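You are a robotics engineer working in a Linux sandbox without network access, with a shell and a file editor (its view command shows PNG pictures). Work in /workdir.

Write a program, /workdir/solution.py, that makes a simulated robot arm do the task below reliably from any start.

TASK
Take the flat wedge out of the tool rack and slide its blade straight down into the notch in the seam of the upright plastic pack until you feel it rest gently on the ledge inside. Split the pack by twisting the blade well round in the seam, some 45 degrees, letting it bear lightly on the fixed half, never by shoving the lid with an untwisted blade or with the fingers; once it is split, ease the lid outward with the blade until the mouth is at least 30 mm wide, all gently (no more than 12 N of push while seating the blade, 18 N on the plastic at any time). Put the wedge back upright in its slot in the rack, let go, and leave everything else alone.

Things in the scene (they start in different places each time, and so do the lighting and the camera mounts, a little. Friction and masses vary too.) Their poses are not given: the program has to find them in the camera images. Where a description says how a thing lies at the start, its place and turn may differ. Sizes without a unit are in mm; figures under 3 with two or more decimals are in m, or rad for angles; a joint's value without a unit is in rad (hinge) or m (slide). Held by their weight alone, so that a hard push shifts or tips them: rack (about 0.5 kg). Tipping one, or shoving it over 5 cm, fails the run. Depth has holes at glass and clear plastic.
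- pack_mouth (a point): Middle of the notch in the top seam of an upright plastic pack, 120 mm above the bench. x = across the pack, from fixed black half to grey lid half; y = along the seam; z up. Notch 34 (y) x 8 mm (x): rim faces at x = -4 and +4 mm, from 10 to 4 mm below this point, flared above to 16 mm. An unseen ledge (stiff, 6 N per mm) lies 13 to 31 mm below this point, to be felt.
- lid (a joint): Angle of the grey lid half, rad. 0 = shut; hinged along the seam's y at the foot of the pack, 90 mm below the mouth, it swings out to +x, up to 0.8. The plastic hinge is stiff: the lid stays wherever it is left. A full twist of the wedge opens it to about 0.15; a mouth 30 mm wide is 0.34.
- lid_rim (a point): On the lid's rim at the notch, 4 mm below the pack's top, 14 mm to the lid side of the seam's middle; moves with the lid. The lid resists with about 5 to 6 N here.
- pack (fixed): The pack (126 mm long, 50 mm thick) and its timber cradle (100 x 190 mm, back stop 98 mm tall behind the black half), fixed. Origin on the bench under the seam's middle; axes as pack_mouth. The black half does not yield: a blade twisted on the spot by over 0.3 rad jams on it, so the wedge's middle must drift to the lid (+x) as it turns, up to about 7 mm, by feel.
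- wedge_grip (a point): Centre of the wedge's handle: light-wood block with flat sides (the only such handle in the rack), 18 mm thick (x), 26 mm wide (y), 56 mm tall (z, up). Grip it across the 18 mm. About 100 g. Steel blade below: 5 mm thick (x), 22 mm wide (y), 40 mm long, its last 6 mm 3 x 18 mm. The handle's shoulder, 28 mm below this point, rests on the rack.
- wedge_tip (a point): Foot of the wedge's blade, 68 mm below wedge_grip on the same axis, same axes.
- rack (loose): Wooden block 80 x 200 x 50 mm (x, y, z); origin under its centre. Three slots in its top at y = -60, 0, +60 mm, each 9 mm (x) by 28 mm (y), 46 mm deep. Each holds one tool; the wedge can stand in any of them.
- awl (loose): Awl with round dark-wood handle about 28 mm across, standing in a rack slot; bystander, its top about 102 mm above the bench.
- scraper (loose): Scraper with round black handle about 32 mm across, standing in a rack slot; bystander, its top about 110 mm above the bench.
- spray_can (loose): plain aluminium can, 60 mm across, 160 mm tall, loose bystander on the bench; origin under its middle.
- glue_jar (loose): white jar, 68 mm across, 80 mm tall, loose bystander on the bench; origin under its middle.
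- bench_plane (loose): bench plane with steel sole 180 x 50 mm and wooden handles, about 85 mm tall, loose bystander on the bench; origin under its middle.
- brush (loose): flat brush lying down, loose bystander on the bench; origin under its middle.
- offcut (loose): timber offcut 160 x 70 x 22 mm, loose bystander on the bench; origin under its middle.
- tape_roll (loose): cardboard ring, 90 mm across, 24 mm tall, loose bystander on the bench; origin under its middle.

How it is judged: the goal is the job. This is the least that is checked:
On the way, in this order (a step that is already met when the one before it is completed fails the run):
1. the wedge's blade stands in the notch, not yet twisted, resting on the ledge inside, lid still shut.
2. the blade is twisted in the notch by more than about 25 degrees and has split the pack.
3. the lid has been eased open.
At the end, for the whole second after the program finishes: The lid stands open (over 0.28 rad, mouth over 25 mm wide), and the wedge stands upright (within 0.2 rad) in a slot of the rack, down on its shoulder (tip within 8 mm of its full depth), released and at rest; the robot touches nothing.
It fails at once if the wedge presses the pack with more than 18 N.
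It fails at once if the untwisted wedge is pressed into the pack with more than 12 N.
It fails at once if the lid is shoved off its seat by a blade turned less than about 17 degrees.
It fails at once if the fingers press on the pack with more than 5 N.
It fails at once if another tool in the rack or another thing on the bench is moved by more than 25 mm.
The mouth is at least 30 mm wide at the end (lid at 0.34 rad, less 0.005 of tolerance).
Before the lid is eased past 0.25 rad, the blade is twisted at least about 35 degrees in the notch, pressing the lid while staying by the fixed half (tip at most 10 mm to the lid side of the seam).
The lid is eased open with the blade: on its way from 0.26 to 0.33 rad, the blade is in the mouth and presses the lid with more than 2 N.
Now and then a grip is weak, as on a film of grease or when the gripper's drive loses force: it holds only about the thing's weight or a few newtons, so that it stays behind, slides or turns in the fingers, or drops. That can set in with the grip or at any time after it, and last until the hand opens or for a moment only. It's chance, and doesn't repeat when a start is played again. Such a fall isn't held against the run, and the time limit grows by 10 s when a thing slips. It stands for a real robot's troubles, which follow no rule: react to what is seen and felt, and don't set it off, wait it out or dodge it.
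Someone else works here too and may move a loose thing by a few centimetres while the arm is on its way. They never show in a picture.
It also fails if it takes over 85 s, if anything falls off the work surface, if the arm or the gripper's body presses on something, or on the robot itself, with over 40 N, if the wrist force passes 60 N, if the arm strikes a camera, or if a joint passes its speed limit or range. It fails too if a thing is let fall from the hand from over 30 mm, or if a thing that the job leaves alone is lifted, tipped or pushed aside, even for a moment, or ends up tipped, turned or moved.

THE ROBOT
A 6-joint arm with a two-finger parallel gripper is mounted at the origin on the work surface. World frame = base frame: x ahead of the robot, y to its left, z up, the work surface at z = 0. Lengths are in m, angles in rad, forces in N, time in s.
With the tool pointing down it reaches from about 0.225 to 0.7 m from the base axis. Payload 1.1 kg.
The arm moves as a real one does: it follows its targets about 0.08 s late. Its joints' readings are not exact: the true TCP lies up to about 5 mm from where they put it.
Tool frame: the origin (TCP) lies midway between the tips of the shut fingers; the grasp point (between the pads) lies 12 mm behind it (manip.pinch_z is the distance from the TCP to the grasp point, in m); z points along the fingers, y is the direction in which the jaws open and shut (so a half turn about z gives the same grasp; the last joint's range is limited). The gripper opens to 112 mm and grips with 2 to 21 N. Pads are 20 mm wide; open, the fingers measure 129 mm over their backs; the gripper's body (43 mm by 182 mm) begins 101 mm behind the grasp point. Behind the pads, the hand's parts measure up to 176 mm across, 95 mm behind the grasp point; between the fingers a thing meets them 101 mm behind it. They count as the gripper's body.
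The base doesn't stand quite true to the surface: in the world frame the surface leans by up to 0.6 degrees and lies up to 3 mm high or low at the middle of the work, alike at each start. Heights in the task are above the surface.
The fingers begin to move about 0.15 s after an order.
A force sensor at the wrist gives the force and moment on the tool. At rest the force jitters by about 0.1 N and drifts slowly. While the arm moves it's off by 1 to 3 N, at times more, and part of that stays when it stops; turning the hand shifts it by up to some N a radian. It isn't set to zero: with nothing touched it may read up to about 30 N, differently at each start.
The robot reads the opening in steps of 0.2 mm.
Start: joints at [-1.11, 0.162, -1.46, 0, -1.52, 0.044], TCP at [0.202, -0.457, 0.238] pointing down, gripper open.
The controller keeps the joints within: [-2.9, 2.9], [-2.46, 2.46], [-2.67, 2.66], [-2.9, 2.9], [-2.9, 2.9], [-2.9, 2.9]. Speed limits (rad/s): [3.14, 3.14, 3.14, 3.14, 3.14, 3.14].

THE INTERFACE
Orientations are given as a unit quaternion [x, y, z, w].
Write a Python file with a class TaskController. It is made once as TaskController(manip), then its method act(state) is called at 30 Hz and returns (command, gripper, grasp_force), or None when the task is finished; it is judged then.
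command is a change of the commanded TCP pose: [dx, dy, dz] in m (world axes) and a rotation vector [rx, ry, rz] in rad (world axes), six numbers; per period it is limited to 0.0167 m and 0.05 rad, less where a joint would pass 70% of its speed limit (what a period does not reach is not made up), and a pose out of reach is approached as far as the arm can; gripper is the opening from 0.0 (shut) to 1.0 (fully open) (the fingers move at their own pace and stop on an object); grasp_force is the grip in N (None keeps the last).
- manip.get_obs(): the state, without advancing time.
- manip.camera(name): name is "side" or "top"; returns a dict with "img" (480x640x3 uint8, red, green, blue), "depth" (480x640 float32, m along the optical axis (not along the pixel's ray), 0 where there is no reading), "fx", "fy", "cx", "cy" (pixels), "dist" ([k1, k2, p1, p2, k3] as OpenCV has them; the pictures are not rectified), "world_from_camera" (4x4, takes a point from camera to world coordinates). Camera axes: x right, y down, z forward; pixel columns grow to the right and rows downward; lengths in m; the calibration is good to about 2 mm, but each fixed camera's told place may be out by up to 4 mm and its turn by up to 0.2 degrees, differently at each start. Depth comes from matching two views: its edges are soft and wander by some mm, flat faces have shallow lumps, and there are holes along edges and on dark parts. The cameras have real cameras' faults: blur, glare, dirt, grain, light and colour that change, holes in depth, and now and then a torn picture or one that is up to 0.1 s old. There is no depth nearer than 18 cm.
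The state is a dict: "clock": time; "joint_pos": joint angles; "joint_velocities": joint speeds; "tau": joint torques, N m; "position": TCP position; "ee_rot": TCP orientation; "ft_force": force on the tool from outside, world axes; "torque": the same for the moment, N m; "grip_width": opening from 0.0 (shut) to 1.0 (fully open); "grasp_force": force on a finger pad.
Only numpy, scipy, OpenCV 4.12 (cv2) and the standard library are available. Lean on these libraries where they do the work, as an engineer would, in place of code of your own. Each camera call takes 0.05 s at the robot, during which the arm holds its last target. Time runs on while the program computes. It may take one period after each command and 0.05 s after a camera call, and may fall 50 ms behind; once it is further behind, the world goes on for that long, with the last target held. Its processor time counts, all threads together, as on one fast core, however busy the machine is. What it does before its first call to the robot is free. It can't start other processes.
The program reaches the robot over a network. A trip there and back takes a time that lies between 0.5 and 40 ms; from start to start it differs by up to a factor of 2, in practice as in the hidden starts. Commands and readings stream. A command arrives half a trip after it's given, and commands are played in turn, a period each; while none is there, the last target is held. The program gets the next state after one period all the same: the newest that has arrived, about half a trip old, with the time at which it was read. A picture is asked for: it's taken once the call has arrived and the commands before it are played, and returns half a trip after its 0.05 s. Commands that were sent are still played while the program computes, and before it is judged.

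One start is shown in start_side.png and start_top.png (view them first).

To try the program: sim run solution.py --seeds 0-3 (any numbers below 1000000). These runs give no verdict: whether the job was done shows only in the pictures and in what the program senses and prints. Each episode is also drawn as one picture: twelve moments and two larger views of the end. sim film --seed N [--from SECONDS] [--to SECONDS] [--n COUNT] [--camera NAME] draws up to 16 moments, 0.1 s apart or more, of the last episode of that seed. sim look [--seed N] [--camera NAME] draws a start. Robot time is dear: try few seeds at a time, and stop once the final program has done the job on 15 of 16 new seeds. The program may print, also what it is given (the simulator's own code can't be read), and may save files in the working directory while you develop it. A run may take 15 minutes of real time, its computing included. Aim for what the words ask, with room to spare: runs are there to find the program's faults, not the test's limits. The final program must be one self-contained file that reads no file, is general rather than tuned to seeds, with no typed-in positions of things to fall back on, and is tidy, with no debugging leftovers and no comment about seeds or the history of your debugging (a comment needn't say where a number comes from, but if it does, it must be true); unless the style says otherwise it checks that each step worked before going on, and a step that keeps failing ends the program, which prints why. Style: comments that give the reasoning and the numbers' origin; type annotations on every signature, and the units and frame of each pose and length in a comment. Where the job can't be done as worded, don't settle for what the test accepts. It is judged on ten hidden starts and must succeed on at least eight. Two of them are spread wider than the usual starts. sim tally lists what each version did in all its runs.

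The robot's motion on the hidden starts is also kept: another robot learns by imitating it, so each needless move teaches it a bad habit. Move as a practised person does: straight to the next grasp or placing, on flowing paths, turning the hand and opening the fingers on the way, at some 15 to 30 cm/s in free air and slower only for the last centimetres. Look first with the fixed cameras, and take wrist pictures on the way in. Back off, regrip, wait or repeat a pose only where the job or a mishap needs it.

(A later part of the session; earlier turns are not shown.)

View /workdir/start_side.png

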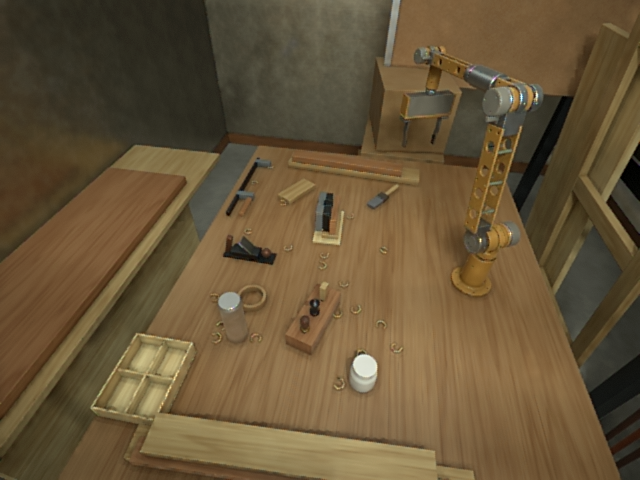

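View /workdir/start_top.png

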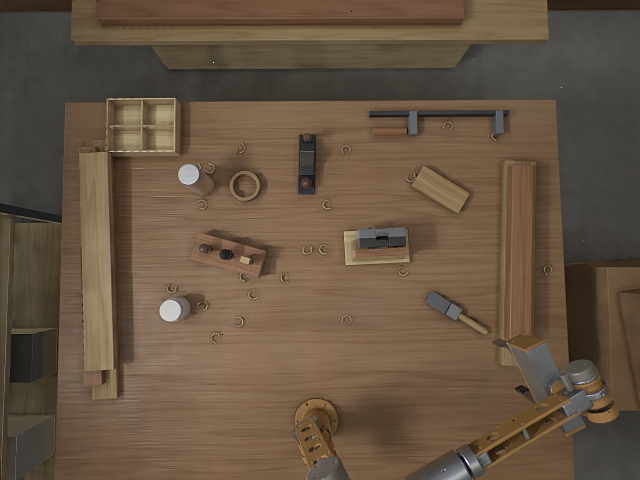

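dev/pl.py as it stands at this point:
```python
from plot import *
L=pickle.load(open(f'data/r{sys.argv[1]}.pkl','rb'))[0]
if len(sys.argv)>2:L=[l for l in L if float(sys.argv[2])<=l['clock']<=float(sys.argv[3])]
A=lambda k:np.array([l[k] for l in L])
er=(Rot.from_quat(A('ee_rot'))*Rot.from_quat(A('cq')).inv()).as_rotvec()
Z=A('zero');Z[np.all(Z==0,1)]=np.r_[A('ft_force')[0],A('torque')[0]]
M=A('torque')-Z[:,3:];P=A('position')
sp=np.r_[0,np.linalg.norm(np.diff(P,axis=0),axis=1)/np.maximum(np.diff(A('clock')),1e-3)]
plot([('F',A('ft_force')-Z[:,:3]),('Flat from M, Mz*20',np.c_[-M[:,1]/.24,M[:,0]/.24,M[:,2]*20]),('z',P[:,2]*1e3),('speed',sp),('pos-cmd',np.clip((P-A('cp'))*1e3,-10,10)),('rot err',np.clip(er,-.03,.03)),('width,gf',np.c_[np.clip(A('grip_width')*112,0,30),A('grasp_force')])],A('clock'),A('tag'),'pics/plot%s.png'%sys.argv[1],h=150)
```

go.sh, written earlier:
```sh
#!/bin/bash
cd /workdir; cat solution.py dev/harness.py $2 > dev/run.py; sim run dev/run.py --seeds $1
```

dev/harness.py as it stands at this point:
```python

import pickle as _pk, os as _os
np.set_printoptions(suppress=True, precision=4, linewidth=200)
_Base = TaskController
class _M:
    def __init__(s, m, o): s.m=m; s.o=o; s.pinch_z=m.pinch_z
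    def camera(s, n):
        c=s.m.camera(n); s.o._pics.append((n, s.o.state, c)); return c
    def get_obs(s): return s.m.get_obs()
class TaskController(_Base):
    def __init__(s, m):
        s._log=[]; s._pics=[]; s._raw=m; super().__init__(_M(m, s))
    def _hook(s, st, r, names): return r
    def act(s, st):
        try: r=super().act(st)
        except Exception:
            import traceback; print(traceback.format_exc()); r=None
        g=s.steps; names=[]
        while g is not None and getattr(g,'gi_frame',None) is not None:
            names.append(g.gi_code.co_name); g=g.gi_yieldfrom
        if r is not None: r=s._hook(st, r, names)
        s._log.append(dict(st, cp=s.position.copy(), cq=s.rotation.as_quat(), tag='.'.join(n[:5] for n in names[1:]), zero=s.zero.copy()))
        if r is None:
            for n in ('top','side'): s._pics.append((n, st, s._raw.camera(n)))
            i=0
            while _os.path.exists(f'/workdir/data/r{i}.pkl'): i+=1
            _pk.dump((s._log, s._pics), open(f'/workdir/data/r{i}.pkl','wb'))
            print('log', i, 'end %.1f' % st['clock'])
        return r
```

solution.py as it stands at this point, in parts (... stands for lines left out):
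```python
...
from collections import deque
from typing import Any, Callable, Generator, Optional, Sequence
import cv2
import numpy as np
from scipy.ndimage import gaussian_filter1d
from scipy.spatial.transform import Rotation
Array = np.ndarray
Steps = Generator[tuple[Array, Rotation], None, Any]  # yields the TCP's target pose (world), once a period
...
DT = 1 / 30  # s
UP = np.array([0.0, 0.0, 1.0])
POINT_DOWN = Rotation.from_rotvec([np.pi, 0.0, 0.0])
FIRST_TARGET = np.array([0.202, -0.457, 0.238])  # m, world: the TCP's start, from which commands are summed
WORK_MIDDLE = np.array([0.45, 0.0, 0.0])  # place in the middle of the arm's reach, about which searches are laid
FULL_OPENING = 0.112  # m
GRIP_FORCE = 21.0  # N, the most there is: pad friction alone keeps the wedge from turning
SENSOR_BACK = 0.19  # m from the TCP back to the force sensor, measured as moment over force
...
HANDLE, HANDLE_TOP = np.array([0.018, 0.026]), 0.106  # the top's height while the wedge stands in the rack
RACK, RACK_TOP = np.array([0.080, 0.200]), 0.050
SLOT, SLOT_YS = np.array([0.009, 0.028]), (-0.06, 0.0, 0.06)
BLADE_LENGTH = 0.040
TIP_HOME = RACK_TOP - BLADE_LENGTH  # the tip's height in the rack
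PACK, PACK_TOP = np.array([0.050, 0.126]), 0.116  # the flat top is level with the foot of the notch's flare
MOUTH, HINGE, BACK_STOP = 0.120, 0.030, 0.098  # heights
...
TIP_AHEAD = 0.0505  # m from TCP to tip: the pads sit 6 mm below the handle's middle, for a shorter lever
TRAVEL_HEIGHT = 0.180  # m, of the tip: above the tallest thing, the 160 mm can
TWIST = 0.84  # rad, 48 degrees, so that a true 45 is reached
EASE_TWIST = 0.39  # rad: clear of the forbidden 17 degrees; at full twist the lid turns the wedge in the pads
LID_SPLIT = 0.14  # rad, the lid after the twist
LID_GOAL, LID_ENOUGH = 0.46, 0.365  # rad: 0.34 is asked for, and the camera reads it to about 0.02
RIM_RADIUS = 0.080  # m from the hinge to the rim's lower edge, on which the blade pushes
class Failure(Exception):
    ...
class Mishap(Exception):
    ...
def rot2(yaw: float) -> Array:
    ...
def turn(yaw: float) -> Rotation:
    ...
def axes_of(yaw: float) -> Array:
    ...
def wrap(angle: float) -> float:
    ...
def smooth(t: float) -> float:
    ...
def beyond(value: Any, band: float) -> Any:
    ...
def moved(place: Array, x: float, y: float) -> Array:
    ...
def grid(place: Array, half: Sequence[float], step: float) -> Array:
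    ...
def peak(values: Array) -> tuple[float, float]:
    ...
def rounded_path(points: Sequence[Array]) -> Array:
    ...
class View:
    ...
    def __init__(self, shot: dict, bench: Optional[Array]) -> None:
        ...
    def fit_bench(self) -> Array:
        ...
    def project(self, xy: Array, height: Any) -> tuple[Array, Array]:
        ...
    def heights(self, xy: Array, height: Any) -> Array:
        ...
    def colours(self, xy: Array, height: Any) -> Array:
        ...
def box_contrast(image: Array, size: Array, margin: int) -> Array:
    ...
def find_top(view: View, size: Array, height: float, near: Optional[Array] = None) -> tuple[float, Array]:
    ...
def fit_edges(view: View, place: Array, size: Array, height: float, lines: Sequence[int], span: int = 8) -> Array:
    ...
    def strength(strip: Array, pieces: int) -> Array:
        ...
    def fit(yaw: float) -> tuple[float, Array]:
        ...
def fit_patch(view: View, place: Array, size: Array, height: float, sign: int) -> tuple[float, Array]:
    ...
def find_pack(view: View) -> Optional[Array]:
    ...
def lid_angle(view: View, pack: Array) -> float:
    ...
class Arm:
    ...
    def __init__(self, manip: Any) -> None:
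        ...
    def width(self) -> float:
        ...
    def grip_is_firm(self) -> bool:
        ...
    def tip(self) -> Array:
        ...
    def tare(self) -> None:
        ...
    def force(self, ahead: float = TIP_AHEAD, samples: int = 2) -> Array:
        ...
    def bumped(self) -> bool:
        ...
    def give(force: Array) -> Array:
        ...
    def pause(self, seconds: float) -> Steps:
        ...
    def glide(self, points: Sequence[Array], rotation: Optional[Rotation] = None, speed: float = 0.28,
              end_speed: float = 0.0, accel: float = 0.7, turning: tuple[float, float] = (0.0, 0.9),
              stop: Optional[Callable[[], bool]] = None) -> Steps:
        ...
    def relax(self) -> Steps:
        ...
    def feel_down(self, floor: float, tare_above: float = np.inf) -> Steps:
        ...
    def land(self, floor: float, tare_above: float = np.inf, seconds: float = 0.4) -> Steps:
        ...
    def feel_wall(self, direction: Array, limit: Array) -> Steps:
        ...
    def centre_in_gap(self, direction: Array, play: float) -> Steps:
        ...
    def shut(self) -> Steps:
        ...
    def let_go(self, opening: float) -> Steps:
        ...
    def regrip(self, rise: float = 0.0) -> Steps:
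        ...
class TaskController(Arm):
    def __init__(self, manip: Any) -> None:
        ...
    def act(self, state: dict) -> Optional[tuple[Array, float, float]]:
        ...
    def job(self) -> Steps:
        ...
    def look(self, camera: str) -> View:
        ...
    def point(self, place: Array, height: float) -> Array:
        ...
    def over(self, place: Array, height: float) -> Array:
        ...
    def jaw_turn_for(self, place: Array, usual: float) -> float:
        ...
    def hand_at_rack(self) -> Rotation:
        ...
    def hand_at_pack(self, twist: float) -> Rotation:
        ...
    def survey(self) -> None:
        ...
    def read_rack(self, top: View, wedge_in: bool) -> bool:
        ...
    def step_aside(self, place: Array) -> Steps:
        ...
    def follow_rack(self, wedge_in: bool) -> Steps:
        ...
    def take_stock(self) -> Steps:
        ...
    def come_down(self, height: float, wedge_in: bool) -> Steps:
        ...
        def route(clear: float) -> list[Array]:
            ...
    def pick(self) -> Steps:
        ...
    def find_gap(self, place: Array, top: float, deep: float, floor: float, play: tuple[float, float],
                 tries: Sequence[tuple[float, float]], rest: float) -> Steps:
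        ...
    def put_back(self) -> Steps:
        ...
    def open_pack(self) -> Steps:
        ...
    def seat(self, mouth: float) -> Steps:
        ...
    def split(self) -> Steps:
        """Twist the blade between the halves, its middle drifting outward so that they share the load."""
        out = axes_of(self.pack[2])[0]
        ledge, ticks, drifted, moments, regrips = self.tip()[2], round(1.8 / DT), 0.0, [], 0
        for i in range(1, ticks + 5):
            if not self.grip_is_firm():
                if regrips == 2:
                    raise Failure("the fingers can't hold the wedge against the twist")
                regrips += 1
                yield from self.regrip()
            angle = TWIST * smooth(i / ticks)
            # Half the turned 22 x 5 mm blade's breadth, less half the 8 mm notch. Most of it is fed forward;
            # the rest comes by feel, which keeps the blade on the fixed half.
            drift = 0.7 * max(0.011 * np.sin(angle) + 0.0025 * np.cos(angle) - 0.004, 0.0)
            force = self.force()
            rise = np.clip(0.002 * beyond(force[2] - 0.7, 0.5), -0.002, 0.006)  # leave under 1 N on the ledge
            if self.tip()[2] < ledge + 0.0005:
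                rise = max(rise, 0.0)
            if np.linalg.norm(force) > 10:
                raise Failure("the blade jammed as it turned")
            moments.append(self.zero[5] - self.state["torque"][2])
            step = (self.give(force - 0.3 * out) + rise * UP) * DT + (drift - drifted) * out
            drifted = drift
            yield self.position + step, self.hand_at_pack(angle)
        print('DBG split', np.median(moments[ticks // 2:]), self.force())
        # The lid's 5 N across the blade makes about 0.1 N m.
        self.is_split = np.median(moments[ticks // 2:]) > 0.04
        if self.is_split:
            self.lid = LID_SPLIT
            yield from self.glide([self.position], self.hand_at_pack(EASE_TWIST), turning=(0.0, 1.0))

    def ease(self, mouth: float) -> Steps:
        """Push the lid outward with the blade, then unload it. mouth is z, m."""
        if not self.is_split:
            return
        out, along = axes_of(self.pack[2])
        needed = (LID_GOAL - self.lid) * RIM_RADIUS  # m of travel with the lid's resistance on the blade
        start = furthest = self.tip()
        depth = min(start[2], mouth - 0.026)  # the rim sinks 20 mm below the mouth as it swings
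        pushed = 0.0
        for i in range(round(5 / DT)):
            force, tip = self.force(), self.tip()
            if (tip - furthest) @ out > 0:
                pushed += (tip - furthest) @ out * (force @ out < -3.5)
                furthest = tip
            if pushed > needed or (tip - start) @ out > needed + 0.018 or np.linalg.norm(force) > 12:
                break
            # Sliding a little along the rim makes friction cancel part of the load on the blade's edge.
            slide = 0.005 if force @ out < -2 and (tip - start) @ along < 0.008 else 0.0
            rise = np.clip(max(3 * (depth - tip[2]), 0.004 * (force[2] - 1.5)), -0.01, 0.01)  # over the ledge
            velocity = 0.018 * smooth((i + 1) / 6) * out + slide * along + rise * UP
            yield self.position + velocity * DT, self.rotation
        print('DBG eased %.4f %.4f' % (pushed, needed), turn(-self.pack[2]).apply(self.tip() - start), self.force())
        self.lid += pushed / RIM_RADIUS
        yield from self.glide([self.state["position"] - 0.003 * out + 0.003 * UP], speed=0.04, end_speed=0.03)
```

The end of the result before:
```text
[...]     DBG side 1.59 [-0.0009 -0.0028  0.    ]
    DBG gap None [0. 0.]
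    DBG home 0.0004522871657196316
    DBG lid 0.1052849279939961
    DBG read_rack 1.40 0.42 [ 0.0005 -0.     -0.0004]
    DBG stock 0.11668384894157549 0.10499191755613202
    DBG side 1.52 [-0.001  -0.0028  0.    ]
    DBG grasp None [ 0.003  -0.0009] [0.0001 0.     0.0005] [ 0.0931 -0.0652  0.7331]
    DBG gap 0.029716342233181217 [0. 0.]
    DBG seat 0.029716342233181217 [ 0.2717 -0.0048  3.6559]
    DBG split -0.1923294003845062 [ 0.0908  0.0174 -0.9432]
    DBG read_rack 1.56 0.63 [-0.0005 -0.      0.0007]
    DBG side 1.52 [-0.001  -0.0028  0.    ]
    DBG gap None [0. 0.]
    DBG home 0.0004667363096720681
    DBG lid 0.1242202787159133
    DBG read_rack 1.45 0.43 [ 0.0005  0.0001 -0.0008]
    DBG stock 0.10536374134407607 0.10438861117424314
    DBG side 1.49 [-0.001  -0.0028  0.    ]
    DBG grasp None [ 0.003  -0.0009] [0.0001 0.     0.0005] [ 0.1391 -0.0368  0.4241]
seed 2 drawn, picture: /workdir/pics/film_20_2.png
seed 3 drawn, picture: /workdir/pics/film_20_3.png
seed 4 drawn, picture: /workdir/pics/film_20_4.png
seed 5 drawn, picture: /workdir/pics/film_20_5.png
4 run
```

```bash
cd /workdir; python3 - <<'E'
s=open('solution.py').read()
s=s.replace("""        ledge, ticks, drifted, moments, regrips = self.tip()[2], round(1.8 / DT), 0.0, [], 0""","""        ledge, ticks, drifted, regrips = self.tip()[2], round(1.8 / DT), 0.0, 0""")
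s=s.replace("""            moments.append(self.zero[5] - self.state["torque"][2])\n""","")
a=s.index("        print('DBG split'");b=s.index("    def ease(")
s=s[:a]+"""        # Pads flat on the handle have taken the blade round with them, which it can't do in a shut pack.
        lag = (Rotation.from_quat(self.state["ee_rot"]) * self.rotation.inv()).magnitude()
        print('DBG split', lag, self.force())
        if lag > 0.1:
            raise Failure("the hand could not twist the blade")
        self.lid, self.is_split = LID_SPLIT, True
        yield from self.glide([self.position], self.hand_at_pack(EASE_TWIST), turning=(0.0, 1.0))

"""+s[b:]
s=s.replace("""        if not self.is_split:
            return
        out, along""","        out, along")
open('solution.py','w').write(s)
h=open('dev/harness.py').read()
h=h.replace("        g=s.steps;","        if st['clock']>80: r=None\n        g=s.steps;")
open('dev/harness.py','w').write(h)
E
dev/go.sh 5-8 | grep -v drawn
```

```text
seed 5: ran (24.56 s, 0.05 s of it while the program computed)
  peaks (forces smoothed over 0.04 s; joint_speed as a share of its limit): {'wrist_N': 7.42, 'joint_speed': 0.4}
  printed:
    DBG read_rack 1.59 0.43 [ 0.5344  0.1281 -0.3206]
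    DBG survey [ 0.4759 -0.1852 -0.1515] [ 0.5344  0.1281 -0.3206] -0.06 [ 0.0008 -0.0002]
    DBG side 1.50 [0. 0. 0.]
    DBG grasp 0.0017298924731182792 [ 0.003  -0.0009] [-0.0014 -0.     -0.0006] [-0.0397  0.0438 -0.5709]
    DBG gap 0.030840110014646482 [0. 0.]
    DBG seat 0.030840110014646482 [-0.0095  0.0529  2.7458]
    DBG split 0.005262781222391326 [ 0.6247 -0.2503 -1.0863]
    DBG eased 0.0258 0.0256 [ 0.0291  0.0077 -0.0003] [-7.2429  0.2737 -1.6035]
    DBG read_rack 1.61 0.63 [ 0.0001 -0.0007 -0.001 ]
    DBG side 1.56 [0. 0. 0.]
    DBG gap None [0. 0.]
    DBG home -0.0006628831203684855
    DBG lid 0.4214233519879852
    log 6 end 23.1
seed 6: ran (24.63 s, 0.06 s of it while the program computed)
  peaks (forces smoothed over 0.04 s; joint_speed as a share of its limit): {'wrist_N': 7.46, 'joint_speed': 0.4}
  printed:
    DBG read_rack 1.64 0.33 [ 0.6282 -0.2368 -0.1126]
    DBG survey [ 0.5695  0.2129 -0.0851] [ 0.6282 -0.2368 -0.1126] -0.06 [-0.0001  0.0018]
    DBG side 1.33 [-0.003   0.0003 -0.06  ]
    DBG grasp 0.0026090322580645166 [0.0032 0.0015] [-0.0019  0.0006 -0.0001] [-0.1988  0.0452  0.0782]
    DBG gap 0.023358756191435737 [0. 0.]
    DBG seat 0.023358756191435737 [0.0114 0.1311 3.4421]
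    DBG split 0.004047975758186965 [-0.2995  0.0942  0.0647]
    DBG eased 0.0260 0.0256 [ 0.0306  0.0091 -0.0036] [-7.4245  0.3484 -1.5926]
    DBG read_rack 1.66 0.29 [-0.0008 -0.0018  0.0059]
    DBG side 1.34 [-0.0003 -0.003  -0.06  ]
    DBG gap None [0. 0.]
    DBG home -9.236523491737078e-05
    DBG lid 0.45580790872219157
    log 8 end 23.1
seed 7: ran (30.02 s)
  peaks (forces smoothed over 0.04 s; joint_speed as a share of its limit): {'wrist_N': 6.19, 'joint_speed': 0.39}
  printed:
    DBG read_rack 1.61 0.30 [0.5899 0.2065 0.2022]
    DBG survey [ 0.5411 -0.1733 -0.1914] [0.5899 0.2065 0.2022] 0.06 [0.0009 0.0039]
    DBG side 1.17 [-0.0006  0.0029 -0.06  ]
    DBG grasp 0.004367311827956988 [0.0058 0.0049] [-0.0018 -0.0004  0.0002] [-0.2324  0.0217  0.4314]
    Mishap: the wedge left the fingers.
    DBG read_rack 1.59 0.26 [0.0003 0.0002 0.0018]
    DBG stock 0.0 0.10214426475489713
    DBG side 1.28 [0. 0. 0.]
    DBG grasp None [0.0058 0.0049] [-0.0003 -0.0003  0.0005] [-0.0233 -0.0237 -0.1753]
    DBG gap 0.013541222906151229 [0. 0.]
    DBG seat 0.013541222906151229 [ 0.2815 -0.0348  3.3642]
    DBG split 0.00701046283987986 [-0.2353  0.1276 -0.1399]
    DBG eased 0.0261 0.0256 [ 0.0272  0.004  -0.0085] [-6.527  -0.163   0.5382]
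    DBG read_rack 1.56 0.38 [0.0006 0.0006 0.0006]
    DBG side 1.32 [ 0.0008 -0.0029  0.06  ]
    DBG gap None [0. 0.]
    DBG home 0.00044351101922172724
    DBG lid 0.45138421097163944
    log 9 end 28.5
seed 8: ran (23.92 s)
  peaks (forces smoothed over 0.04 s; joint_speed as a share of its limit): {'wrist_N': 7.47, 'joint_speed': 0.38}
  printed:
    DBG read_rack 1.61 0.44 [ 0.5434 -0.2399 -0.0899]
    DBG survey [0.5052 0.2129 0.1999] [ 0.5434 -0.2399 -0.0899] 0.0 [-0.0006 -0.0003]
    DBG side 1.42 [-0.003   0.0003  0.    ]
    DBG grasp 0.004367311827956988 [ 0.0044 -0.0008] [-0.0015  0.0007  0.0001] [-0.1258  0.0476 -0.1753]
    DBG gap 0.019075870677904047 [0. 0.]
    DBG seat 0.019075870677904047 [-0.0133  0.0369  2.8103]
    DBG split 0.001998076962399584 [ 0.868   0.4176 -0.6671]
    DBG eased 0.0257 0.0256 [ 0.0299  0.0081 -0.0081] [-7.187  -2.6205 -1.2977]
    DBG read_rack 1.58 0.74 [ 0.0002 -0.0018  0.0011]
    DBG side 1.42 [-0.0027  0.0033  0.    ]
    DBG gap None [0. 0.]
    DBG home 0.00010882426494876474
    DBG lid 0.4328521624076406
    log 7 end 22.4
4 run
```

```bash
cd /workdir; python3 dev/pl.py 6;python3 dev/pl.py 9 0 23; sim tally
```

View /workdir/pics/plot6.png

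View /workdir/pics/plot9.png

```text
version 1, dev/cap.py: 1 runs, on seeds 0; peak wrist force 0 N, highest fall 0 mm, largest shift of a thing to be left alone 0 mm
version 2, dev/cap.py: 11 runs, on seeds 1-11; peak wrist force 0 N, highest fall 0 mm, largest shift of a thing to be left alone 0 mm
version 3, dev/e1.py: 1 runs, on seeds 3; peak wrist force 10 N, highest fall 1 mm, largest shift of a thing to be left alone 3 mm
version 4, dev/run.py: 3 runs, on seeds 0-2; peak wrist force 8 N, highest fall 0 mm, largest shift of a thing to be left alone 4 mm
version 5, dev/run.py: 4 runs, on seeds 2-5; peak wrist force 8 N, highest fall 0 mm, largest shift of a thing to be left alone 0 mm
version 6, dev/run.py: 4 runs, on seeds 5-8; peak wrist force 8 N, highest fall 0 mm, largest shift of a thing to be left alone 0 mm
The program as it stands hasn't run.
```

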